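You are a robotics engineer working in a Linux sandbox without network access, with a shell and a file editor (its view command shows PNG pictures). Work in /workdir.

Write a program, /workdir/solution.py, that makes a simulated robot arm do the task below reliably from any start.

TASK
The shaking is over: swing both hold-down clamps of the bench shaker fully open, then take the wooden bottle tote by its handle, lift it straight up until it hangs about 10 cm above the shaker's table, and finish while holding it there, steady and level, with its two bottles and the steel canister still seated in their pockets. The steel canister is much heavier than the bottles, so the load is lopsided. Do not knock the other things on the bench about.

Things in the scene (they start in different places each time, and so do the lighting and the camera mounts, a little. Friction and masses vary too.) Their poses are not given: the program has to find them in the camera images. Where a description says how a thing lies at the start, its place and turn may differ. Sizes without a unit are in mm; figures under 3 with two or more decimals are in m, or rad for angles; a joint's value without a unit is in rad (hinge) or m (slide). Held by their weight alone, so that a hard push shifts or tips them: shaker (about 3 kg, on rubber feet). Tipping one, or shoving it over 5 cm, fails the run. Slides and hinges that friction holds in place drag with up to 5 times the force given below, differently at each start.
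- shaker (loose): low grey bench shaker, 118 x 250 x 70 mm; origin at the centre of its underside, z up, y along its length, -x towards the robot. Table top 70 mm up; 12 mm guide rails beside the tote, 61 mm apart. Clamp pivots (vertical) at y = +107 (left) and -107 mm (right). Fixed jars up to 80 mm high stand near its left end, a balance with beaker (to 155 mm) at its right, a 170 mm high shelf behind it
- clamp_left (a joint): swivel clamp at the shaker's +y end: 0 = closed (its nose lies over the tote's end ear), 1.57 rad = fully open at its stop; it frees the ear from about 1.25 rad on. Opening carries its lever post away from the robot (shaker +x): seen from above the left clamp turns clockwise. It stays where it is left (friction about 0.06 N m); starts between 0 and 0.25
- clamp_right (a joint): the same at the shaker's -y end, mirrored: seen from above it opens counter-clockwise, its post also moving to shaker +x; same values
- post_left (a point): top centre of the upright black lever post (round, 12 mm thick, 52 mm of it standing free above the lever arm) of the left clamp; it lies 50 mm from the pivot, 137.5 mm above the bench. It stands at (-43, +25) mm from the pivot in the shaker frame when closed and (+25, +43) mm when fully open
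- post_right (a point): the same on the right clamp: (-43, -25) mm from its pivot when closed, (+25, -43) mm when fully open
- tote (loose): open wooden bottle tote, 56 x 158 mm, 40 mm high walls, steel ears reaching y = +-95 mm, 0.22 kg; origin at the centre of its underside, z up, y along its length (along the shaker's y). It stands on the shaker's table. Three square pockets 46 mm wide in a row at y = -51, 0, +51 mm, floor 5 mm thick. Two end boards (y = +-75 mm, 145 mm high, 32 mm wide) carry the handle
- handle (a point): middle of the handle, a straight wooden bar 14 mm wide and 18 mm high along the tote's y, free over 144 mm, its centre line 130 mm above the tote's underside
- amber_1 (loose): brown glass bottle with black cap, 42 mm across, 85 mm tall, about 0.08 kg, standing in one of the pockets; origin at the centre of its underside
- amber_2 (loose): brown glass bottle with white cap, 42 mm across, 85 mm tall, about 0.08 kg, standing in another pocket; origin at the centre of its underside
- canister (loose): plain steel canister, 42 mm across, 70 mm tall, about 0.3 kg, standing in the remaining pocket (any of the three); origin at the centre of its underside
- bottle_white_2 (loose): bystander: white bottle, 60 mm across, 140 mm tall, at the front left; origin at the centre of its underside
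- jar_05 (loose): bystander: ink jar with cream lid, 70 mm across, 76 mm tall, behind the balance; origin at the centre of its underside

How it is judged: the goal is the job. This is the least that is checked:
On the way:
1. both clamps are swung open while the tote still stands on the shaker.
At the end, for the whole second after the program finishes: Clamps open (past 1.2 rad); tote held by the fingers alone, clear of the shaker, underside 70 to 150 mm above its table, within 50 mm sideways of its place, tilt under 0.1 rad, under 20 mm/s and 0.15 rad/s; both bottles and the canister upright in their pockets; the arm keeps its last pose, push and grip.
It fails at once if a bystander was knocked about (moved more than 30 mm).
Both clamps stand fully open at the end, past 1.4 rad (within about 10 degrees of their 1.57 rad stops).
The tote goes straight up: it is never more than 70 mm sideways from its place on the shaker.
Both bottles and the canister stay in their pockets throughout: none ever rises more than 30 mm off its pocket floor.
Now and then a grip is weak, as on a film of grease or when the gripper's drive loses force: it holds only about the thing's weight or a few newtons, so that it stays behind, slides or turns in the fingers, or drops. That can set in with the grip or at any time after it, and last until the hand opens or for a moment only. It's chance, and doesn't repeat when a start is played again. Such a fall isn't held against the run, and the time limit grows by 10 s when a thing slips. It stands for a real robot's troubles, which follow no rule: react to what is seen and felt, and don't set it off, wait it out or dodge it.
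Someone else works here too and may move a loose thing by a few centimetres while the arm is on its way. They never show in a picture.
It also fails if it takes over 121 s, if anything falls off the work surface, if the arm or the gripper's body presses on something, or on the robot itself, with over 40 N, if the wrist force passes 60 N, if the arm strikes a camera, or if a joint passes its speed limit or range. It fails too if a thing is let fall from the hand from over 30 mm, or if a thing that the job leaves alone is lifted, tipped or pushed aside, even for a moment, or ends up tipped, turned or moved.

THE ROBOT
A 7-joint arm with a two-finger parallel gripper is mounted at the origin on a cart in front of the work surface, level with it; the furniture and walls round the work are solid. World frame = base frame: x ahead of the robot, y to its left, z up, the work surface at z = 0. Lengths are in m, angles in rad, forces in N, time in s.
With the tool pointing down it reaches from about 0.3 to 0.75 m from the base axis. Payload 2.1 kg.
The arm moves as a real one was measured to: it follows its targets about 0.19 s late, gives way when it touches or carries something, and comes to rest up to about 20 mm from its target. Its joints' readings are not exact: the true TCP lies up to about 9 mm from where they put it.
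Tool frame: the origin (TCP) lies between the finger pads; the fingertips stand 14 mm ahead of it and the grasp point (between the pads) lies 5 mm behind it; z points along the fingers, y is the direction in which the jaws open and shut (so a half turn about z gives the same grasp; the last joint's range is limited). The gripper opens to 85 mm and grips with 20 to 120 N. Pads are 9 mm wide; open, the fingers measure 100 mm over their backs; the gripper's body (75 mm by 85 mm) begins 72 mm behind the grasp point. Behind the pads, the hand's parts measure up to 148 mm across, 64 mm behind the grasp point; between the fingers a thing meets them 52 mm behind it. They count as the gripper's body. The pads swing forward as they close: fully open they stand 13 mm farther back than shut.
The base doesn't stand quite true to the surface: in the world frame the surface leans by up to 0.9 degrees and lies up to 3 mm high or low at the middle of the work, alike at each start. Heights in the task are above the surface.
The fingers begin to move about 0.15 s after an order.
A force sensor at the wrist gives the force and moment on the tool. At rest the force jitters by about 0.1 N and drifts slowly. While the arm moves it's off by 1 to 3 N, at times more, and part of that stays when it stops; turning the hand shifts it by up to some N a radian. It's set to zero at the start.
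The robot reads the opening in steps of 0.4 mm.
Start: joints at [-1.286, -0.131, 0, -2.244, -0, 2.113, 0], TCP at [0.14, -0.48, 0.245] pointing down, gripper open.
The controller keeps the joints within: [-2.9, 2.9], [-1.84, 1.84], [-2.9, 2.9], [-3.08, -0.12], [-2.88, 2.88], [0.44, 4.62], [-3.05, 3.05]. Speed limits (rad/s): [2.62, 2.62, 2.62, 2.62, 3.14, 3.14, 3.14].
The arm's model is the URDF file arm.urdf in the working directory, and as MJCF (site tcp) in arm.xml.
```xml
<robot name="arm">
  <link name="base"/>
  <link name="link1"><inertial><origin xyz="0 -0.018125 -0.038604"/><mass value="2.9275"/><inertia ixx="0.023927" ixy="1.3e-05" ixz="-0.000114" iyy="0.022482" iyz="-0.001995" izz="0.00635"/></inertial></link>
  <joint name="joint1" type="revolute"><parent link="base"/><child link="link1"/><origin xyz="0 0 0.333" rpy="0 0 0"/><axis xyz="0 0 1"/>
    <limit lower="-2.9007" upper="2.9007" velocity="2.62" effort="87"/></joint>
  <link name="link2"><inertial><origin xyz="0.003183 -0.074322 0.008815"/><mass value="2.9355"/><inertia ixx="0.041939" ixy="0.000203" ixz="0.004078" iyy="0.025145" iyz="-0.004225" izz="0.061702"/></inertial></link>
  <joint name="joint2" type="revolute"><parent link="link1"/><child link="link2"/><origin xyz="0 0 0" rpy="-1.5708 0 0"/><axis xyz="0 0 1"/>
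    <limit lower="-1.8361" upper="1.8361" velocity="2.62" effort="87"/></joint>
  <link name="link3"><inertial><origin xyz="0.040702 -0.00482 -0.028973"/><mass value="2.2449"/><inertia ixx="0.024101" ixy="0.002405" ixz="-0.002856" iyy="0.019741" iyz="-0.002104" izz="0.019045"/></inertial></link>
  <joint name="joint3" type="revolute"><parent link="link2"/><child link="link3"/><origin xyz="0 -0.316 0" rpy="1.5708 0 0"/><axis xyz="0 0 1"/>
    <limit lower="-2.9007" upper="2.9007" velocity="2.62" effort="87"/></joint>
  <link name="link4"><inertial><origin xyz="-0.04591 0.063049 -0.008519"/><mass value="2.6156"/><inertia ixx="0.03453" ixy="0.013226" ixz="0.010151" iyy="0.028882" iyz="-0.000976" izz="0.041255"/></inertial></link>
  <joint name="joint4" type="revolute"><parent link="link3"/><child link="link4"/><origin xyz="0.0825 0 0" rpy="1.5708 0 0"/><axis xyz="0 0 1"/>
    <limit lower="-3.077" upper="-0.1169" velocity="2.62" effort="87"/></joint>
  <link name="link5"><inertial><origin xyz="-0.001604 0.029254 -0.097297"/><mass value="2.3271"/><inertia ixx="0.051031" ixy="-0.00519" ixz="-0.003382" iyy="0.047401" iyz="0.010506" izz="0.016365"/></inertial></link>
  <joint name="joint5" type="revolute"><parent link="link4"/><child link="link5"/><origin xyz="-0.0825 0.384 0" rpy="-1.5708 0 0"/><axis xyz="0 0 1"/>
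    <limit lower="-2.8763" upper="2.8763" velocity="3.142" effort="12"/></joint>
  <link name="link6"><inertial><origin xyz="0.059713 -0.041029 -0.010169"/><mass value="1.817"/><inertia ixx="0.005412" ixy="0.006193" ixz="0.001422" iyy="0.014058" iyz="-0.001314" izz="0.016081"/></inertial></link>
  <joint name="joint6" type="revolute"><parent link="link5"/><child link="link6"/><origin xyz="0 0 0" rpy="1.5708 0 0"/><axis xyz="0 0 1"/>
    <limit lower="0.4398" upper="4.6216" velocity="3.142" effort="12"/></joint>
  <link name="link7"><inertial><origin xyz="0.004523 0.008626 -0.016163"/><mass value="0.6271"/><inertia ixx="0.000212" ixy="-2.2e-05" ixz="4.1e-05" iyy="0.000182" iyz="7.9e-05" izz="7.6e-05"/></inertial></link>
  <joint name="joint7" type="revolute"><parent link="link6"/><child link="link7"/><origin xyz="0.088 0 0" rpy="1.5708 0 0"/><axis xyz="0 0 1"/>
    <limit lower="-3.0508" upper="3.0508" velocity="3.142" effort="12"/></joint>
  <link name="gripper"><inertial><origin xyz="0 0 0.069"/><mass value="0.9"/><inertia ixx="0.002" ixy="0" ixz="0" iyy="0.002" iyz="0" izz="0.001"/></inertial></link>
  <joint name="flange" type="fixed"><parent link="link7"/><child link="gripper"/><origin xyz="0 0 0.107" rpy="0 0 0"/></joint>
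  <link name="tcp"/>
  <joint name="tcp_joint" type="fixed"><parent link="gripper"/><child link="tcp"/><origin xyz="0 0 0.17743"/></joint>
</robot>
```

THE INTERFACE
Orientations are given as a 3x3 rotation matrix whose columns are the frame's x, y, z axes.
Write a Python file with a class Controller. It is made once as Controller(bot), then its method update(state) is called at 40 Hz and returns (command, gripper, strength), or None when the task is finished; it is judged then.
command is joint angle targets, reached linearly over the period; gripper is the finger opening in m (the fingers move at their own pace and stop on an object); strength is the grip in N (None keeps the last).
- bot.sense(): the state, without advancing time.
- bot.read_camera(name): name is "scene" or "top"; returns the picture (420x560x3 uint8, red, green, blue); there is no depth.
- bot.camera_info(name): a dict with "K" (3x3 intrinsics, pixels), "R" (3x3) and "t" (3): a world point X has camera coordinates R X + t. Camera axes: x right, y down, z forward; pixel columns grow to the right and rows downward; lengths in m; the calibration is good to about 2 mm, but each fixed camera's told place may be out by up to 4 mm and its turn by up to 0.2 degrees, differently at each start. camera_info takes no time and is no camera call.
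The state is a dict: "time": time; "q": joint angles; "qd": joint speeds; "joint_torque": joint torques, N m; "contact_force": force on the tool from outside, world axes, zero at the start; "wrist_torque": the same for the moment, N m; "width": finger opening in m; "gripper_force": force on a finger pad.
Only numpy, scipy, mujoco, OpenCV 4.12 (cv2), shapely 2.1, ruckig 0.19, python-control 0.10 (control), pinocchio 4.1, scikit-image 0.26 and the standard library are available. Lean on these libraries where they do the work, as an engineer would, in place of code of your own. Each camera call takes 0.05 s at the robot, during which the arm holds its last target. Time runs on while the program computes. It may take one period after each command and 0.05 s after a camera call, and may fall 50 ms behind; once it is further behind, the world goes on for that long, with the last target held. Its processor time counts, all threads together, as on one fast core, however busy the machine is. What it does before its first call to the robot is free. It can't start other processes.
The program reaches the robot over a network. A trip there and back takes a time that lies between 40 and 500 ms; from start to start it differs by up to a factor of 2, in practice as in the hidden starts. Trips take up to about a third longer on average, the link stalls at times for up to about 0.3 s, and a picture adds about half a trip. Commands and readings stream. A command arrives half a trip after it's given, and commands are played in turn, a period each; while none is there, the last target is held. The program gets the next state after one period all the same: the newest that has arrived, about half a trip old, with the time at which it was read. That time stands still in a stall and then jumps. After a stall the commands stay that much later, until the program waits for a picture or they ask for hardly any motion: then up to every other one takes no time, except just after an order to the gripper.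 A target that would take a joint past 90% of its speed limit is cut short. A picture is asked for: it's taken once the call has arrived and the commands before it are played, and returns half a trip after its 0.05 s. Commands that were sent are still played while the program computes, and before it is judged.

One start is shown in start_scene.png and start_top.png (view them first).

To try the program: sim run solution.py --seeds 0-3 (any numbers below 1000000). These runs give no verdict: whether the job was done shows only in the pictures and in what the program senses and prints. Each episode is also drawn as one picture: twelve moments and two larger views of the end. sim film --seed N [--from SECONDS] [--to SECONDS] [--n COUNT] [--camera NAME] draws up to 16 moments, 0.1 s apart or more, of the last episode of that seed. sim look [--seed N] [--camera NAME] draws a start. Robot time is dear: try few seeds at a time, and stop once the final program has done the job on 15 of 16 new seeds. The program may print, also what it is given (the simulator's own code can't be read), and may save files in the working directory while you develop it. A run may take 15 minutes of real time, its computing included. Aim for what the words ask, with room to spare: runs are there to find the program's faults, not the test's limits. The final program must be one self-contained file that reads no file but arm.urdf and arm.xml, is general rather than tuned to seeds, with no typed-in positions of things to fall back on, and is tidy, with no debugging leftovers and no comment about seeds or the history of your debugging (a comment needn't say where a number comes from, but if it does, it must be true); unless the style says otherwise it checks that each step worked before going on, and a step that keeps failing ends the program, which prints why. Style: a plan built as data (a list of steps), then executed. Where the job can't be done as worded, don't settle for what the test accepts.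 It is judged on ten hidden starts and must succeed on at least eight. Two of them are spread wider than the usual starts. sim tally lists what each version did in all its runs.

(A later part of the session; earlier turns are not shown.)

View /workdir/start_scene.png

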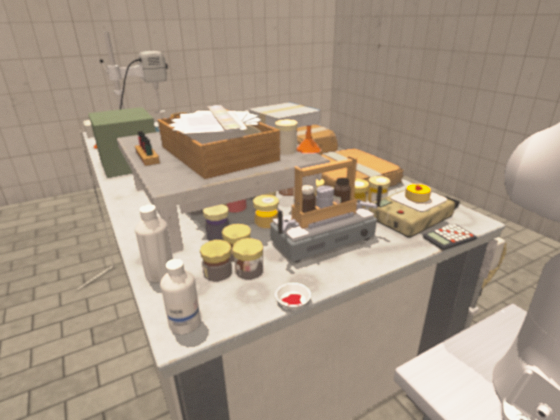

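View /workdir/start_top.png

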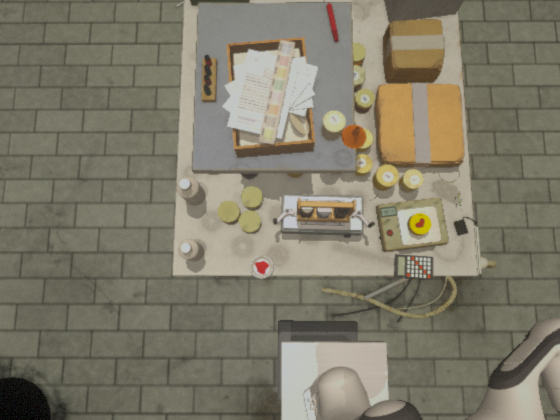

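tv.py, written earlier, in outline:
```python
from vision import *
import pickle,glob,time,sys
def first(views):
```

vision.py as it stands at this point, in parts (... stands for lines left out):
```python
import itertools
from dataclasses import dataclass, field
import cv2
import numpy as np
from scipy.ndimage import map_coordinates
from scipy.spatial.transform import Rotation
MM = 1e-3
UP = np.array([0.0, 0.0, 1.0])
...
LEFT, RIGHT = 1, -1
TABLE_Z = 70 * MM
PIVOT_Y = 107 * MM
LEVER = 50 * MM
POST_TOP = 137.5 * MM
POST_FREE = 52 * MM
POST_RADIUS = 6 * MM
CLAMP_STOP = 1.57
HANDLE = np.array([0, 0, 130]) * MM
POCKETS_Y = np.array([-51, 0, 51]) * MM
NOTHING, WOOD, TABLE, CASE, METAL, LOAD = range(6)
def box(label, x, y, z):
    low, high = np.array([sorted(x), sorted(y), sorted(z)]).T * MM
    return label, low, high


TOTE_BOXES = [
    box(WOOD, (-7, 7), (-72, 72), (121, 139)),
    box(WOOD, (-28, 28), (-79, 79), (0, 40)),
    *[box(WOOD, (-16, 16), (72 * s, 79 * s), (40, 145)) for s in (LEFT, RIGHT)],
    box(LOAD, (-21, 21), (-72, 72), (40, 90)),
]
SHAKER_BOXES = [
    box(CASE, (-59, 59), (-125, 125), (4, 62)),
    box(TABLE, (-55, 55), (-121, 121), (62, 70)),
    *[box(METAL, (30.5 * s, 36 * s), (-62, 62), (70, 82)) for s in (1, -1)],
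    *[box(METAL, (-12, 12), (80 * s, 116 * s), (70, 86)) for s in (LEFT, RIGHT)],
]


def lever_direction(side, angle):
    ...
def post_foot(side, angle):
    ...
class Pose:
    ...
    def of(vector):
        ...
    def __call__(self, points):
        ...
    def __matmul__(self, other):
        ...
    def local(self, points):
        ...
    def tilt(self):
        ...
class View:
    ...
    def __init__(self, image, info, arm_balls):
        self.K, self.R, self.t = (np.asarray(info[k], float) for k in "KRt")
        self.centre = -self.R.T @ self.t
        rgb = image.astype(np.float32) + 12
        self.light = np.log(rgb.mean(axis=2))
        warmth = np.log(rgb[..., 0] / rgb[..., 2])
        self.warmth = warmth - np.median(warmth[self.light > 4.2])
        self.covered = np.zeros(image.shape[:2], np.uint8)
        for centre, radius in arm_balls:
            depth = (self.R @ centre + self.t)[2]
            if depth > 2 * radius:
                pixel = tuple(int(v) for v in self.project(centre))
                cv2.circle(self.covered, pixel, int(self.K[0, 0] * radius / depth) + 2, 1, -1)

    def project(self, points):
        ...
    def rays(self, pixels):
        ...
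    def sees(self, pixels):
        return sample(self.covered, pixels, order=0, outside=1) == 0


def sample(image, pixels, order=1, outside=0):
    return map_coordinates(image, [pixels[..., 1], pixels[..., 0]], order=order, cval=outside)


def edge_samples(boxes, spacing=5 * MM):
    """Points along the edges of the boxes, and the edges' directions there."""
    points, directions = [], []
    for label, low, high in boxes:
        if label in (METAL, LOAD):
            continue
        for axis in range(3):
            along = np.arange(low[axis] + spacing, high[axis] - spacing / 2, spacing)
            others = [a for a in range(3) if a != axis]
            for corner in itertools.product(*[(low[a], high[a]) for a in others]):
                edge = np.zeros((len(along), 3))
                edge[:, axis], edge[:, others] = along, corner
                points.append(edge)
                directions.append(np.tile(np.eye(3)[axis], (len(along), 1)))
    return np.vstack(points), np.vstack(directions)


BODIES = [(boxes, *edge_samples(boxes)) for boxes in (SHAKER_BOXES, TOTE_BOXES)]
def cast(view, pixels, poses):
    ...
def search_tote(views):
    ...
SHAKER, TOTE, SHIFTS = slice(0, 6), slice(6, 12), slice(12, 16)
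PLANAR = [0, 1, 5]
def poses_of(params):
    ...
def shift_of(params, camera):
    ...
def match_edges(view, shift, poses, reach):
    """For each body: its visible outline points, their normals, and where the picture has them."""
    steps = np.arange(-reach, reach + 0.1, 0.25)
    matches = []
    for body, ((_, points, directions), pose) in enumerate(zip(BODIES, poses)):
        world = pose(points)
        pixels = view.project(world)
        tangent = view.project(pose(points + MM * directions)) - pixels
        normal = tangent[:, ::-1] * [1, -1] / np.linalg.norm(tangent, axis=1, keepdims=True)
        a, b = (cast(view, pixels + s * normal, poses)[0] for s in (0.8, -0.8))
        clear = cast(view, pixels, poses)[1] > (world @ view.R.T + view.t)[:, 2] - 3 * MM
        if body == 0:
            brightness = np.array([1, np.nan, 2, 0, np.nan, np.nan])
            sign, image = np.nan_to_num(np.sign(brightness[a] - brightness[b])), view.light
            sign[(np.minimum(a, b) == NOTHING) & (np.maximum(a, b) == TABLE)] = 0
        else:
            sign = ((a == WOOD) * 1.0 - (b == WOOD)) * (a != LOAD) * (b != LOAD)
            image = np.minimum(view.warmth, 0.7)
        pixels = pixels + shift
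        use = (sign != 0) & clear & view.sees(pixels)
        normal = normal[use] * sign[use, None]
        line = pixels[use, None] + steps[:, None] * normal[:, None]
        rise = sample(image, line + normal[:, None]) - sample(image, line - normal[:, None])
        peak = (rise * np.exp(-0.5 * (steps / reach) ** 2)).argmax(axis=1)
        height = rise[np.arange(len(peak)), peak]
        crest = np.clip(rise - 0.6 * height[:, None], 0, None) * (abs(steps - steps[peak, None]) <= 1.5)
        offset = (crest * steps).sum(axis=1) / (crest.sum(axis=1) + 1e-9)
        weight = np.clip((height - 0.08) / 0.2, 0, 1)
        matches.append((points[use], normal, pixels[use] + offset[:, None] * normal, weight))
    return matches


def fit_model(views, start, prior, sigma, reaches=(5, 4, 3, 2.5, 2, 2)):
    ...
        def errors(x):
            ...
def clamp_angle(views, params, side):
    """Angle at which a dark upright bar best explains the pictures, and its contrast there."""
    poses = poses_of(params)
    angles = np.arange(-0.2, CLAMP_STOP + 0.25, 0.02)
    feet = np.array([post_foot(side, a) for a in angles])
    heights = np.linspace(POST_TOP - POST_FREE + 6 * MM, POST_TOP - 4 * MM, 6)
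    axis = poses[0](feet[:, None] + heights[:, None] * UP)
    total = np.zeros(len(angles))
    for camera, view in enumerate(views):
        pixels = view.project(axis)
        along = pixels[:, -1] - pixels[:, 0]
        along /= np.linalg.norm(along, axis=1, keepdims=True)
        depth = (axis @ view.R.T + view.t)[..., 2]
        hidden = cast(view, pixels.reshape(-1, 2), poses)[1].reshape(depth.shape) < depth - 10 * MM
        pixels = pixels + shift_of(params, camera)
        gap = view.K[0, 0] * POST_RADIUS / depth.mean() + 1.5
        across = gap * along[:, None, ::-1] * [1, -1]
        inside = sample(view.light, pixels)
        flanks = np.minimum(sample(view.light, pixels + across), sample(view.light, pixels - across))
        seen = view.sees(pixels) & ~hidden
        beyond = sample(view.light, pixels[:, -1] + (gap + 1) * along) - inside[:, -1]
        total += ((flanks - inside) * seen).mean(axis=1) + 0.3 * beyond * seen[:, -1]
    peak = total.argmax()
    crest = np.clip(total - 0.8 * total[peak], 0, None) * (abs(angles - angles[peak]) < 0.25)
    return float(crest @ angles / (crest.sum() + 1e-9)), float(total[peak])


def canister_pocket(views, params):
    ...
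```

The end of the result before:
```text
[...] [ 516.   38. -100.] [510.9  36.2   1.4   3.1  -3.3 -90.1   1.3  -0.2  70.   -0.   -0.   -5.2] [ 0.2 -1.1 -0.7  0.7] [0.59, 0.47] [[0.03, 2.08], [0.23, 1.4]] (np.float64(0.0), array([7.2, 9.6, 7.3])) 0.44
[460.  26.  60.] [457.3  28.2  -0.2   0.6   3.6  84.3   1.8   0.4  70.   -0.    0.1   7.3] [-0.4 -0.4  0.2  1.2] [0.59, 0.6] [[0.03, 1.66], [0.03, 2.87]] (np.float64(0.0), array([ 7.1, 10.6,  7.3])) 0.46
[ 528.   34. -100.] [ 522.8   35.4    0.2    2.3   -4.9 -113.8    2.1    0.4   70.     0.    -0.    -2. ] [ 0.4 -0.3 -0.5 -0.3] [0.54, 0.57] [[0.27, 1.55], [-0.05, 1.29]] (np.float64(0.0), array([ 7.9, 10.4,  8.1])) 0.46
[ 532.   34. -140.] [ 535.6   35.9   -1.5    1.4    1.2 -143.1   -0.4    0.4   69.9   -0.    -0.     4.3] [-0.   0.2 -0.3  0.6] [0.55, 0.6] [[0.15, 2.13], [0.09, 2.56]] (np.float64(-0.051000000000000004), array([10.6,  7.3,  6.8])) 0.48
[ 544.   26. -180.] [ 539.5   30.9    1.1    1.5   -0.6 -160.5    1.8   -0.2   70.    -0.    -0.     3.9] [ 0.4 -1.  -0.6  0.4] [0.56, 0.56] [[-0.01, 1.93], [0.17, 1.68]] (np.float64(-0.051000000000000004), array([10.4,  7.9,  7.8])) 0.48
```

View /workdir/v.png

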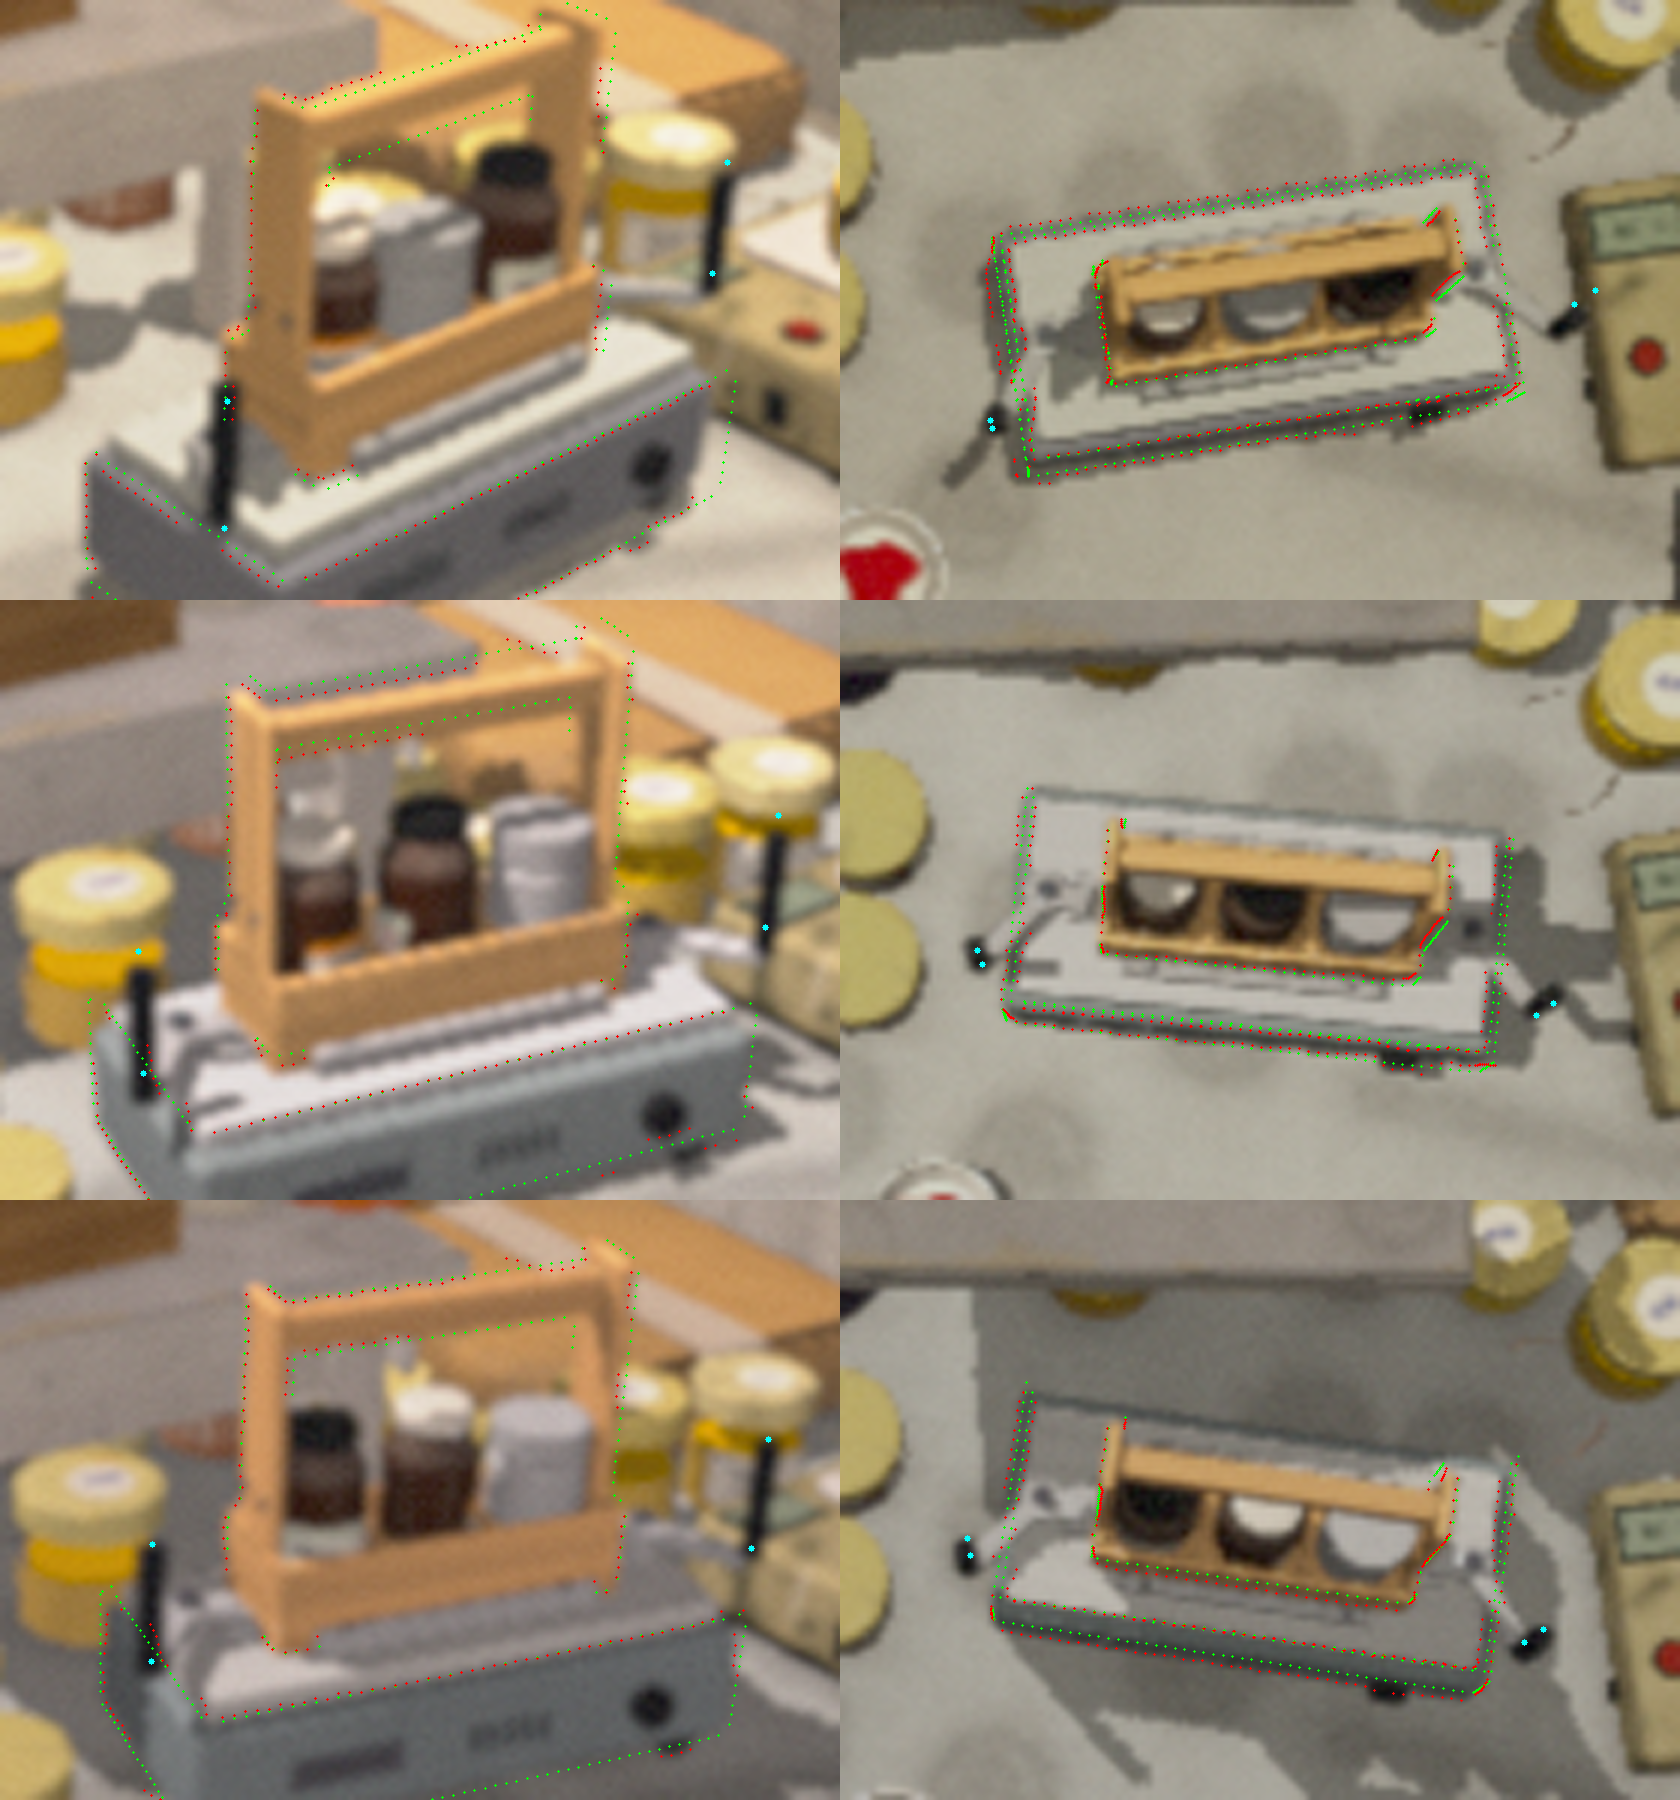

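```bash
cd /workdir; cat > tv2.py <<'E'
import vision
from vision import *
from tv import *
np.set_printoptions(precision=1,suppress=True,linewidth=200)
b=BODIES[0]; BODIES[0]=(b[0],b[1][:1],b[2][:1])
acc={}
def rect(view,c,p,img,o,a,b_,na,nb):
    g=o+np.arange(na)[:,None,None]*a+np.arange(nb)[None,:,None]*b_
    px=view.project(poses_of(p)[0](g*MM))+shift_of(p,c)
    return np.dstack([sample(img[...,k].astype(float),px) for k in (2,1,0)])
for f in sorted(glob.glob('data/p*.pkl')):
    d=pickle.load(open(f,'rb'))
    views=[View(d[c][0],d[c+'_info'],[]) for c in('scene','top')]
    x,y,yaw=search_tote(views)
    p=np.zeros(16);p[PLANAR]=x,y,yaw;p[8]=TABLE_Z
    sig=np.array([.05,.05,.003,.008,.008,.2, *[1e-5]*6, 1.3,1.3,1.3,1.3])
    p,q=fit_model(views,p,p,sig,(5,5,4,3,2.5,2,2,2))
    print(p[:6]*1e3,p[12:],q,[np.round(clamp_angle(views,p,s),2).tolist() for s in (1,-1)])
    A=np.array
    acc.setdefault('a',[]).append(rect(views[1],1,p,d['top'][0],A([80,170,70.]),A([-.4,0,0]),A([0,-.4,0]),400,850))
    acc.setdefault('b',[]).append(rect(views[0],0,p,d['scene'][0],A([80,170,70.]),A([-.4,0,0]),A([0,-.4,0]),400,850))
    acc.setdefault('c',[]).append(rect(views[0],0,p,d['scene'][0],A([-59,170,140.]),A([0,0,-.4]),A([0,-.4,0]),400,850))
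    acc.setdefault('d',[]).append(rect(views[0],0,p,d['scene'][0],A([-7,170,220.]),A([0,0,-.4]),A([0,-.4,0]),400,850))
o=[]
for k in 'abcd':
    im=np.mean(acc[k],0).astype(np.uint8)
    im[::25,::25]=(0,0,255);im[1::25,::25]=(0,0,255);im[::25,1::25]=(0,0,255)
    o.append(im)
cv2.imwrite('v.png',np.vstack([np.hstack(o[:2]),np.hstack(o[2:])]))
E
python tv2.py
```

View /workdir/v.png

```text
[502.6  28.3   0.4   0.3  -0.2 170.6] [ 0.3 -0.4 -0.6  0.1] [np.float64(0.0), np.float64(0.6637554585152838)] [[0.19, 2.58], [0.02, 2.58]]
[505.9  50.7   0.3  -0.    1.7  55.6] [-0.3 -0.5  0.1  0.7] [np.float64(0.0), np.float64(0.7509025270758123)] [[0.34, 2.8], [-0.02, 1.48]]
[ 530.7   48.9   -2.6    1.5    1.  -116.9] [ 0.1  1.   0.  -0.3] [np.float64(0.0), np.float64(0.7983539094650206)] [[0.15, 2.98], [0.16, 2.39]]
[554.3  40.4  -0.2   1.2   1.  -76.1] [-0.1 -0.3 -0.2  0.4] [np.float64(0.0), np.float64(0.6585365853658537)] [[0.26, 2.59], [0.18, 0.68]]
[516.5  25.8   0.8   0.6   0.2 -77.7] [-0.2 -0.6 -0.1  0.6] [np.float64(0.0), np.float64(0.6689895470383276)] [[0.09, 2.79], [0.04, 2.34]]
[487.4  21.7  -0.   -1.5   0.8 -11.3] [-0.1 -0.4 -0.1  0.6] [np.float64(0.0), np.float64(0.7282608695652174)] [[0.11, 2.11], [-0.02, 1.28]]
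[516.1  41.5  -0.8  -1.3  -0.3  79.4] [ 0.8  0.3 -0.8 -0.6] [np.float64(0.0), np.float64(0.6119402985074627)] [[0.21, 2.86], [0.14, 3.32]]
[512.5  35.8  -1.5  -1.5   0.6 -81. ] [ 0.5  0.4 -0.4 -0.2] [np.float64(0.0), np.float64(0.6480836236933798)] [[0.05, 2.47], [0.06, 2.7]]
[459.7  28.2   1.5  -2.3   2.7  95.9] [-0.4 -1.1  0.1  1.1] [np.float64(0.0), np.float64(0.6401673640167364)] [[0.04, 1.68], [-0.03, 2.22]]
[528.4  34.7  -0.8   0.8   2.  -99.4] [ 0.4 -0.2 -0.7  0.3] [np.float64(0.0), np.float64(0.7421602787456446)] [[0.25, 1.53], [0.03, 2.0]]
[ 531.8   38.3   -0.8    1.7    1.1 -108.3] [-0.2  0.   0.1  0.4] [np.float64(0.0), np.float64(0.6903765690376569)] [[0.2, 2.71], [0.11, 1.97]]
[ 540.3   28.7   -2.    -1.9    0.7 -141.8] [ 1.1  0.4 -1.  -0.5] [np.float64(0.0), np.float64(0.7482758620689656)] [[0.05, 2.19], [0.12, 2.08]]
```

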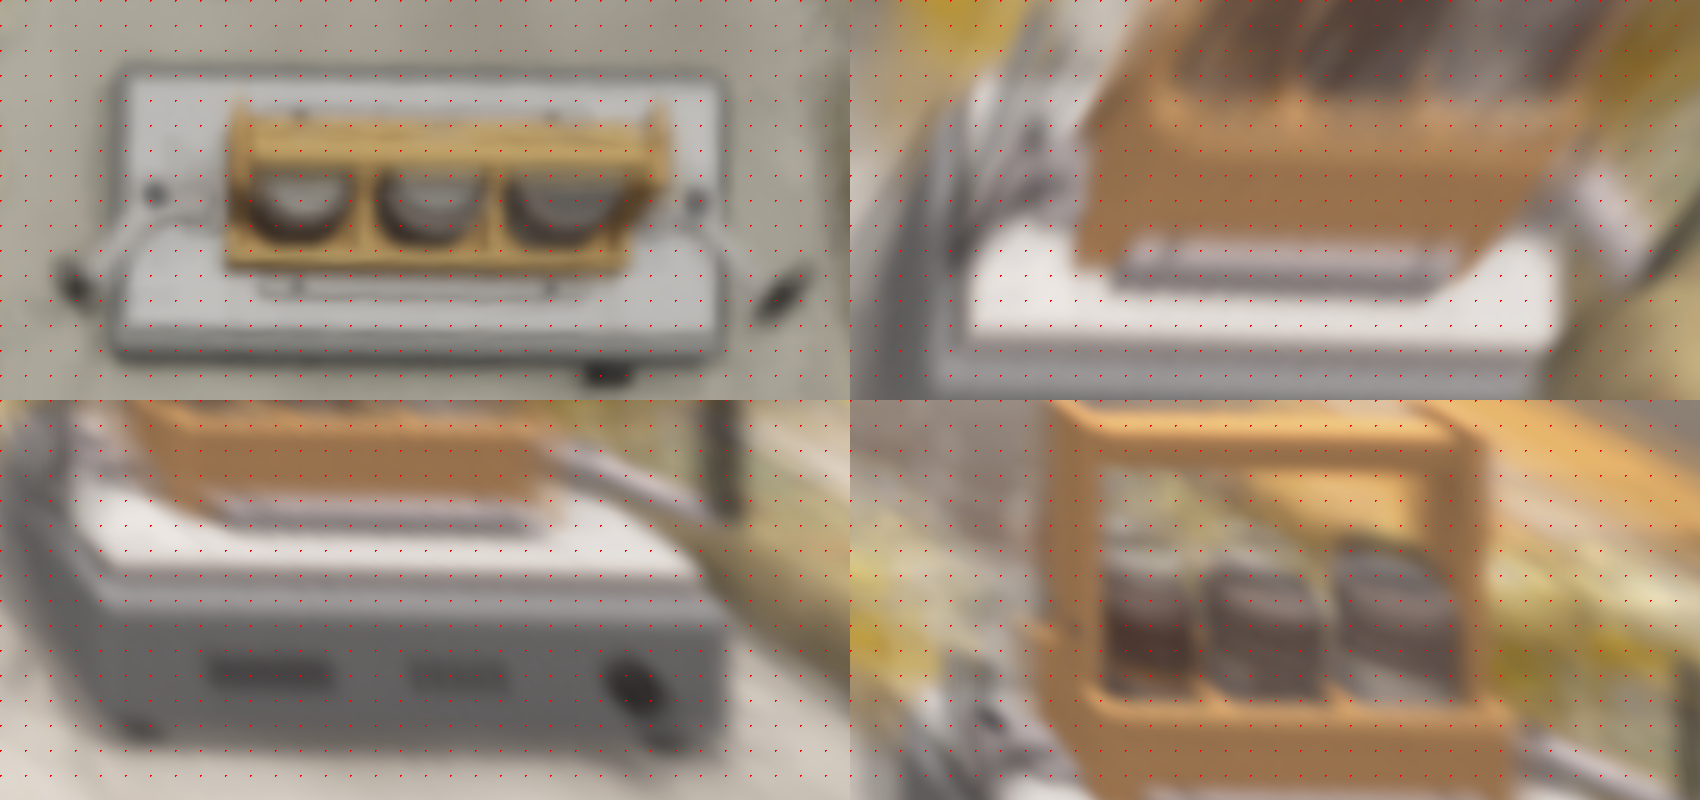

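```bash
cd /workdir; python - <<'E'
s=open('vision.py').read()
s=s.replace('''    box(CASE, (-59, 59), (-125, 125), (4, 62)),
    box(TABLE, (-55, 55), (-121, 121), (62, 70)),
    *[box(METAL, (30.5 * s, 36 * s), (-62, 62), (70, 82)) for s in (1, -1)],''','''    box(CASE, (-59, 59), (-125, 125), (4, 64)),
    box(TABLE, (-53, 53), (-119, 119), (69.9, 70)),
    *[box(METAL, (30.5 * s, 36 * s), (-65, 65), (70, 82)) for s in (1, -1)],''')
s=s.replace('''        rgb = image.astype(np.float32) + 12
        self.light = np.log(rgb.mean(axis=2))
        warmth = np.log(rgb[..., 0] / rgb[..., 2])
        self.warmth = warmth - np.median(warmth[self.light > 4.2])
''','''        rgb = image.astype(np.float32) + 12
        self.grey = rgb.mean(axis=2)
        self.light = np.log(self.grey)
        red, blue = rgb[..., 0], rgb[..., 2]
        blue = blue * np.median((red / blue)[self.grey > 65])
        self.warmth = np.log(red / blue)
        self.redness = red - blue
''')
a=s.index('def edge_samples'); b=s.index('def cast')
s=s[:a]+'''def edge_samples(boxes, wanted, spacing=5 * MM):
    """Points along the edges of the boxes with the wanted label, and the edges' directions there."""
    points, directions = [], []
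    for label, low, high in boxes:
        for axis in range(3) if label == wanted else ():
            along = np.arange(low[axis] + spacing, high[axis] - spacing / 2, spacing)
            others = [a for a in range(3) if a != axis]
            for corner in itertools.product(*[np.unique(np.round([low[a], high[a]], 3)) for a in others]):
                edge = np.zeros((len(along), 3))
                edge[:, axis], edge[:, others] = along, corner
                points.append(edge)
                directions.append(np.tile(np.eye(3)[axis], (len(along), 1)))
    return np.vstack(points), np.vstack(directions)


BODIES = [(SHAKER_BOXES, *edge_samples(SHAKER_BOXES, TABLE)), (TOTE_BOXES, *edge_samples(TOTE_BOXES, WOOD))]


'''+s[b:]
a=s.index('        if body == 0:'); b=s.index('        pixels = pixels + shift\n')
s=s[:a]+'''        if body == 0:
            sign, image = (a == TABLE) * (b == CASE) * 1.0 - (b == TABLE) * (a == CASE), view.grey
        else:
            sign, image = ((a == WOOD) * 1.0 - (b == WOOD)) * (a != LOAD) * (b != LOAD), view.redness
'''+s[b:]
s=s.replace('''        weight = np.clip((height - 0.08) / 0.2, 0, 1)
''','''        weight = np.clip((height / sample(view.grey, line).mean(axis=1) - 0.06) / 0.15, 0, 1)
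''')
open('vision.py','w').write(s)
E
python tv.py
```

View /workdir/v.png

```text
[504.  26. 140.] [504.   28.3  -0.3   3.    2.4 127.9  -1.    0.3  70.    0.    0.    6.7] [ 0.6 -0.  -0.6  0. ] [0.66, 0.66] [[0.09, 2.41], [0.14, 2.61]] (np.float64(0.0), array([ 6.5, 10.4,  7. ])) 0.37
[504.  50.  20.] [505.2  53.   -0.7   1.5   2.6  21.4  -0.6  -0.8  70.    0.    0.    6.6] [-0.2 -0.1  0.4  0.3] [0.7, 0.79] [[0.24, 2.74], [-0.01, 2.8]] (np.float64(0.0), array([ 7. , 10.4,  7.4])) 0.39
[ 532.   46. -140.] [ 525.7   51.7   -2.     5.3   -0.9 -123.5    1.    -0.6   70.     0.     0.     2.4] [-0.2  0.8  0.3 -0.2] [0.87, 0.55] [[0.13, 2.77], [0.22, 2.39]] (np.float64(-0.051000000000000004), array([9.9, 6.2, 6.3])) 0.43
[ 548.   42. -140.] [ 547.6   43.2    0.7    2.9    0.9 -129.2    0.6   -0.6   70.     0.     0.     5.9] [-0.6 -0.9  0.1  1.3] [0.88, 0.5] [[0.17, 2.57], [-0.06, 1.8]] (np.float64(0.051000000000000004), array([7.2, 7.6, 9.4])) 0.42
[ 516.   26. -100.] [512.7  29.4   1.4   0.9   0.9 -69.6   0.4  -1.1  70.   -0.    0.   -1. ] [-0.8 -0.9  0.5  1.4] [0.94, 0.54] [[0.06, 2.9], [0.02, 1.49]] (np.float64(0.051000000000000004), array([6.1, 5.7, 9. ])) 0.36
[488.  18. -60.] [487.9  23.8  -0.5   2.1   1.4 -41.7  -1.   -1.2  70.    0.    0.    5.8] [ 0.  -0.1 -0.1  0.3] [0.69, 0.75] [[0.01, 1.96], [0.02, 1.99]] (np.float64(-0.051000000000000004), array([10.2,  8. ,  8. ])) 0.33
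[520.  38. 100.] [516.4  43.9  -2.3   3.7   0.5  76.6  -0.5  -1.2  70.    0.    0.    1. ] [ 1.1  0.9 -0.7 -1. ] [0.71, 0.7] [[0.17, 2.97], [0.16, 3.33]] (np.float64(-0.051000000000000004), array([9.9, 6.6, 6.6])) 0.33
[ 516.   38. -100.] [511.8  37.8  -2.1   3.3   1.7 -89.   -0.2  -1.4  70.    0.    0.1   0.2] [ 0.8  0.9 -0.4 -1. ] [0.69, 0.74] [[0.01, 2.53], [0.07, 2.85]] (np.float64(0.0), array([ 7.1, 10. ,  7.4])) 0.35
[460.  26.  60.] [456.4  29.9   0.6   0.6   4.   75.7   2.4  -0.9  70.    0.    0.    6.8] [-0.5 -1.   0.3  1.3] [0.87, 0.67] [[-0.02, 1.66], [0.1, 2.57]] (np.float64(0.0), array([ 7.1, 10.5,  7.3])) 0.32
[ 528.   34. -100.] [ 528.2   36.    -0.9    4.6    2.4 -110.8   -0.3   -0.1   70.     0.     0.1   -0.1] [ 0.4  0.1 -0.4 -0.1] [0.68, 0.74] [[0.22, 1.5], [0.04, 2.14]] (np.float64(0.0), array([ 8. , 10.6,  8.3])) 0.38
[ 532.   34. -140.] [ 533.2   37.5   -1.6    2.9    0.8 -143.5   -0.3    0.1   70.     0.     0.     2.5] [-0.1  0.  -0.1  0.5] [0.45, 0.74] [[0.15, 2.62], [0.08, 2.95]] (np.float64(-0.051000000000000004), array([10.5,  6.9,  6.9])) 0.35
[ 544.   26. -180.] [ 539.4   30.3   -2.     2.9    0.3 -152.2   -0.4   -0.2   70.    -0.     0.     1.2] [ 1.3  0.8 -0.8 -1.1] [0.68, 0.78] [[0.03, 2.11], [0.13, 2.23]] (np.float64(-0.051000000000000004), array([10.4,  7.6,  7.6])) 0.38
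```

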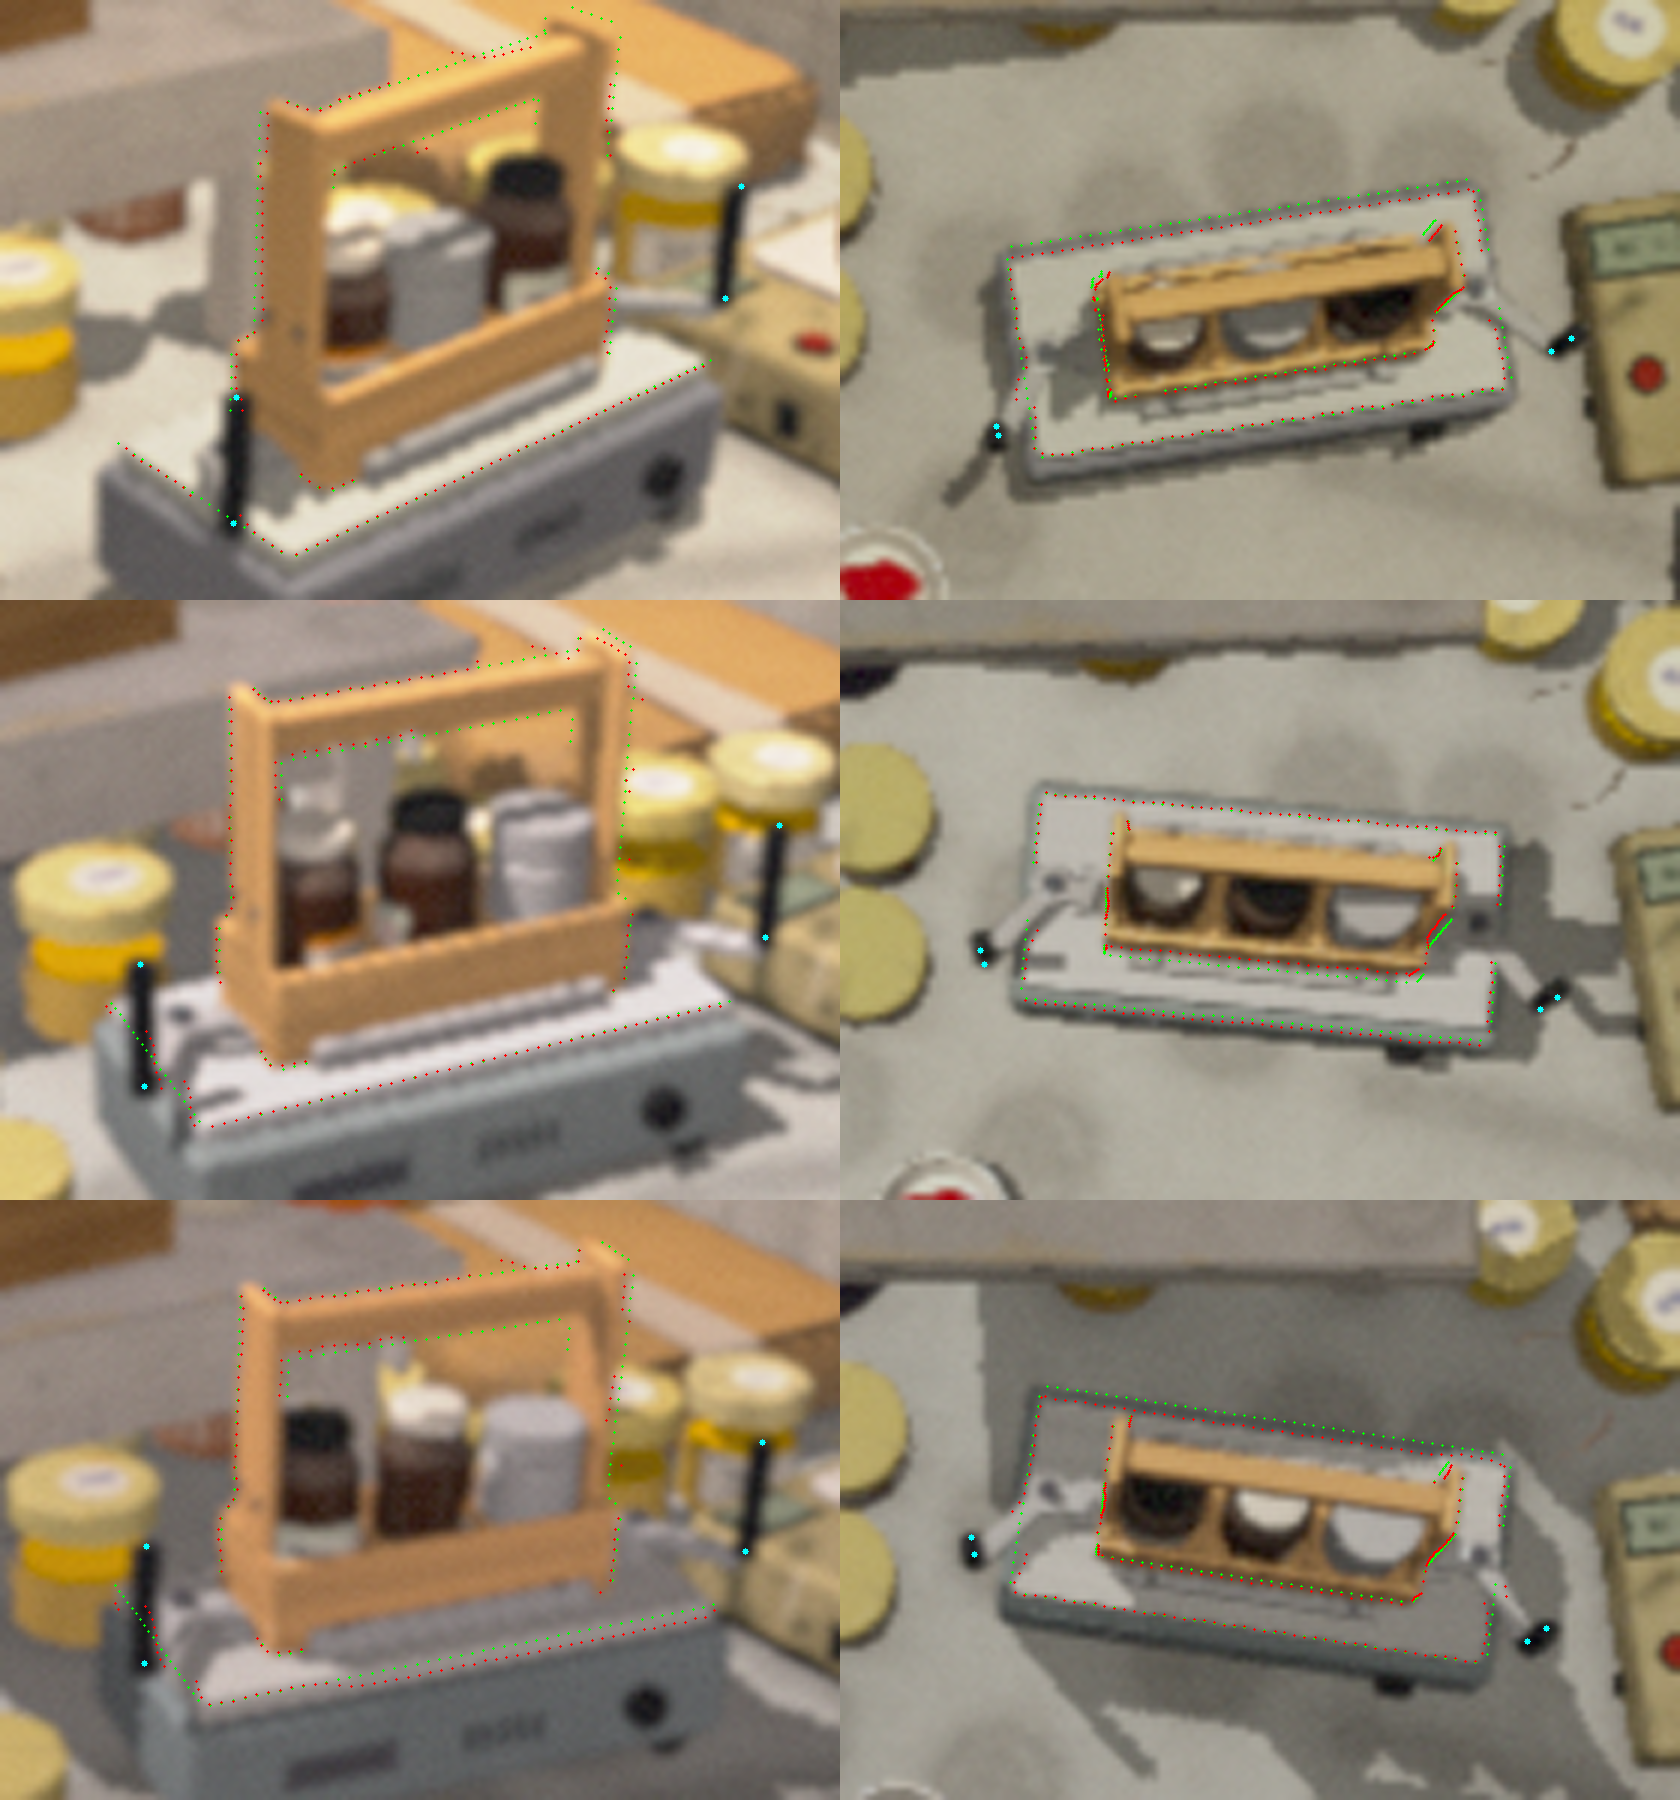

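```bash
cd /workdir; sed -i 's/box(TABLE, (-53, 53), (-119, 119)/box(TABLE, (-52, 52), (-118, 118)/' vision.py
cat > tv3.py <<'E'
from vision import *
import pickle,glob
o=[]
for z in (.17,.155):
  acc=[]
  for f in sorted(glob.glob('data/p*.pkl')):
    d=pickle.load(open(f,'rb'));v=View(d['top'][0],d['top_info'],[])
    g=np.array([.85,.45,z])+np.arange(550)[:,None,None]*np.array([-.001,0,0])+np.arange(900)[None,:,None]*np.array([0,-.001,0])
    px=v.project(g);acc.append(np.dstack([sample(d['top'][0][...,k].astype(float),px) for k in (2,1,0)]))
  im=np.mean(acc,0).astype(np.uint8)
  for i in range(0,550,50):
    cv2.putText(im,f'{.85-i/1000:.2f}',(0,i),0,.4,(0,0,255))
    for j in range(0,900,50):
        cv2.circle(im,(j,i),1,(0,0,255),-1);cv2.putText(im,f'{.45-j/1000:.2f}',(j,540),0,.4,(0,0,255))
  o.append(im)
cv2.imwrite('v.png',cv2.resize(o[0],None,fx=1.7,fy=1.7))
E
python tv3.py
cat > kin.py <<'E'
import mujoco
class Kinematics:
    def __init__(self):
        self.model = mujoco.MjModel.from_xml_path("arm.xml")
        self.data = mujoco.MjData(self.model)

    def forward(self, q):
        self.data.qpos[:] = q
        mujoco.mj_kinematics(self.model, self.data)
        return Pose(self.data.site_xpos[0].copy(), self.data.site_xmat[0].reshape(3, 3).copy())

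    def jacobian(self, q):
        self.forward(q)
        mujoco.mj_comPos(self.model, self.data)
        jacobian = np.zeros((6, 7))
        mujoco.mj_jacSite(self.model, self.data, jacobian[:3], jacobian[3:], 0)
        return jacobian

    def error(self, goal, q):
        pose = self.forward(q)
        return np.r_[goal.p - pose.p, Rotation.from_matrix(goal.R @ pose.R.T).as_rotvec()]

    def inverse(self, goal, q):
        for _ in range(3):
            jacobian = self.jacobian(q)
            pseudo = jacobian.T @ np.linalg.inv(jacobian @ jacobian.T + 1e-4 * np.eye(6))
            rest = -0.01 * q[2] * np.eye(7)[2]
            q = q + pseudo @ (self.error(goal, q) - jacobian @ rest) + rest
        return q
E
cat > exp_tail.py <<'E'
import pickle,time
def tool(side,heading,lean):
    out=np.array([np.cos(heading),side*np.sin(heading),0])
    z=-np.cos(lean)*UP-np.sin(lean)*out
    y=-np.array([np.sin(heading),-side*np.cos(heading),0])
    return np.c_[np.cross(y,z),y,z]
class Controller:
    def __init__(s,bot):
        s.bot=bot;s.k=Kinematics();s.q=bot.sense()['q'].copy();s.q=np.array([-1.286, -0.131, 0, -2.244, -0, 2.113, 0]);s.log=[];s.pics=[];s.g=s.run();s.w=.085
    def pic(s):
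        d={}
        for c in('scene','top'): d[c]=[s.bot.read_camera(c)];d[c+'_info']=s.bot.camera_info(c)
        d['st']=s.bot.sense();s.pics.append(d);return d
    def path(s,f,T):
        n=int(T*40)
        for i in range(1,n+1):
            u=i/n;u=u*u*(3-2*u);s.q=s.k.inverse(f(u),s.q);yield
    def move(s,g,T):
        a=s.k.forward(s.q);r=Rotation.from_matrix(g.R@a.R.T).as_rotvec()
        yield from s.path(lambda u:Pose(a.p+u*(g.p-a.p),Rotation.from_rotvec(u*r).as_matrix()@a.R),T)
    def wait(s,T):
        for _ in range(int(T*40)): yield
    def run(s):
        d=s.pic();views=[View(d[c][0],d[c+'_info'],[]) for c in('scene','top')]
        x,y,yaw=search_tote(views);S=Pose.of([x,y,0,0,0,yaw])
        D=tool(1,np.pi/2,0)
        a=s.k.forward(s.q)
        yield from s.move(Pose(np.array([.3,-.35,.33]),a.R),1.5)
        yield from s.move(S@Pose(np.array([0,0,.30]),D),2.5);yield from s.wait(1.5);s.pic()
        s.w=.04
        def arc(side,a,z): return S@Pose(post_foot(side,a)+z*UP,tool(side,np.radians(140)-a*.6,.5))
        for side in(1,-1):
            yield from s.move(arc(side,0,.30),2.5)
            yield from s.move(arc(side,0,.19),1.5);yield from s.wait(1.5);s.pic()
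            yield from s.path(lambda u:arc(side,1.57*u,.19),5);yield from s.wait(1.5);s.pic()
            yield from s.move(arc(side,1.57,.30),1.5)
        pickle.dump((s.log,s.pics),open(f'data/e{time.time_ns()}.pkl','wb'))
    def update(s,st):
        try: next(s.g)
        except StopIteration: return None
        s.log.append((st,s.q.copy()))
        return s.q,s.w,40
E
cat vision.py kin.py exp_tail.py > exp.py; sim run exp.py --seeds 0-1
```

View /workdir/v.png

```text
seed 0: ran (43.63 s, 0.07 s of it while the program computed)
  peaks (forces smoothed over 0.04 s; joint_speed as a share of its limit): {'wrist_N': 1.16, 'joint_speed': 0.33}
seed 1: ran (44.49 s, 0.09 s of it while the program computed)
  peaks (forces smoothed over 0.04 s; joint_speed as a share of its limit): {'wrist_N': 0.9, 'joint_speed': 0.2}
seed 0 drawn, picture: /workdir/pics/film_14_0.png
seed 1 drawn, picture: /workdir/pics/film_14_1.png
2 run
```

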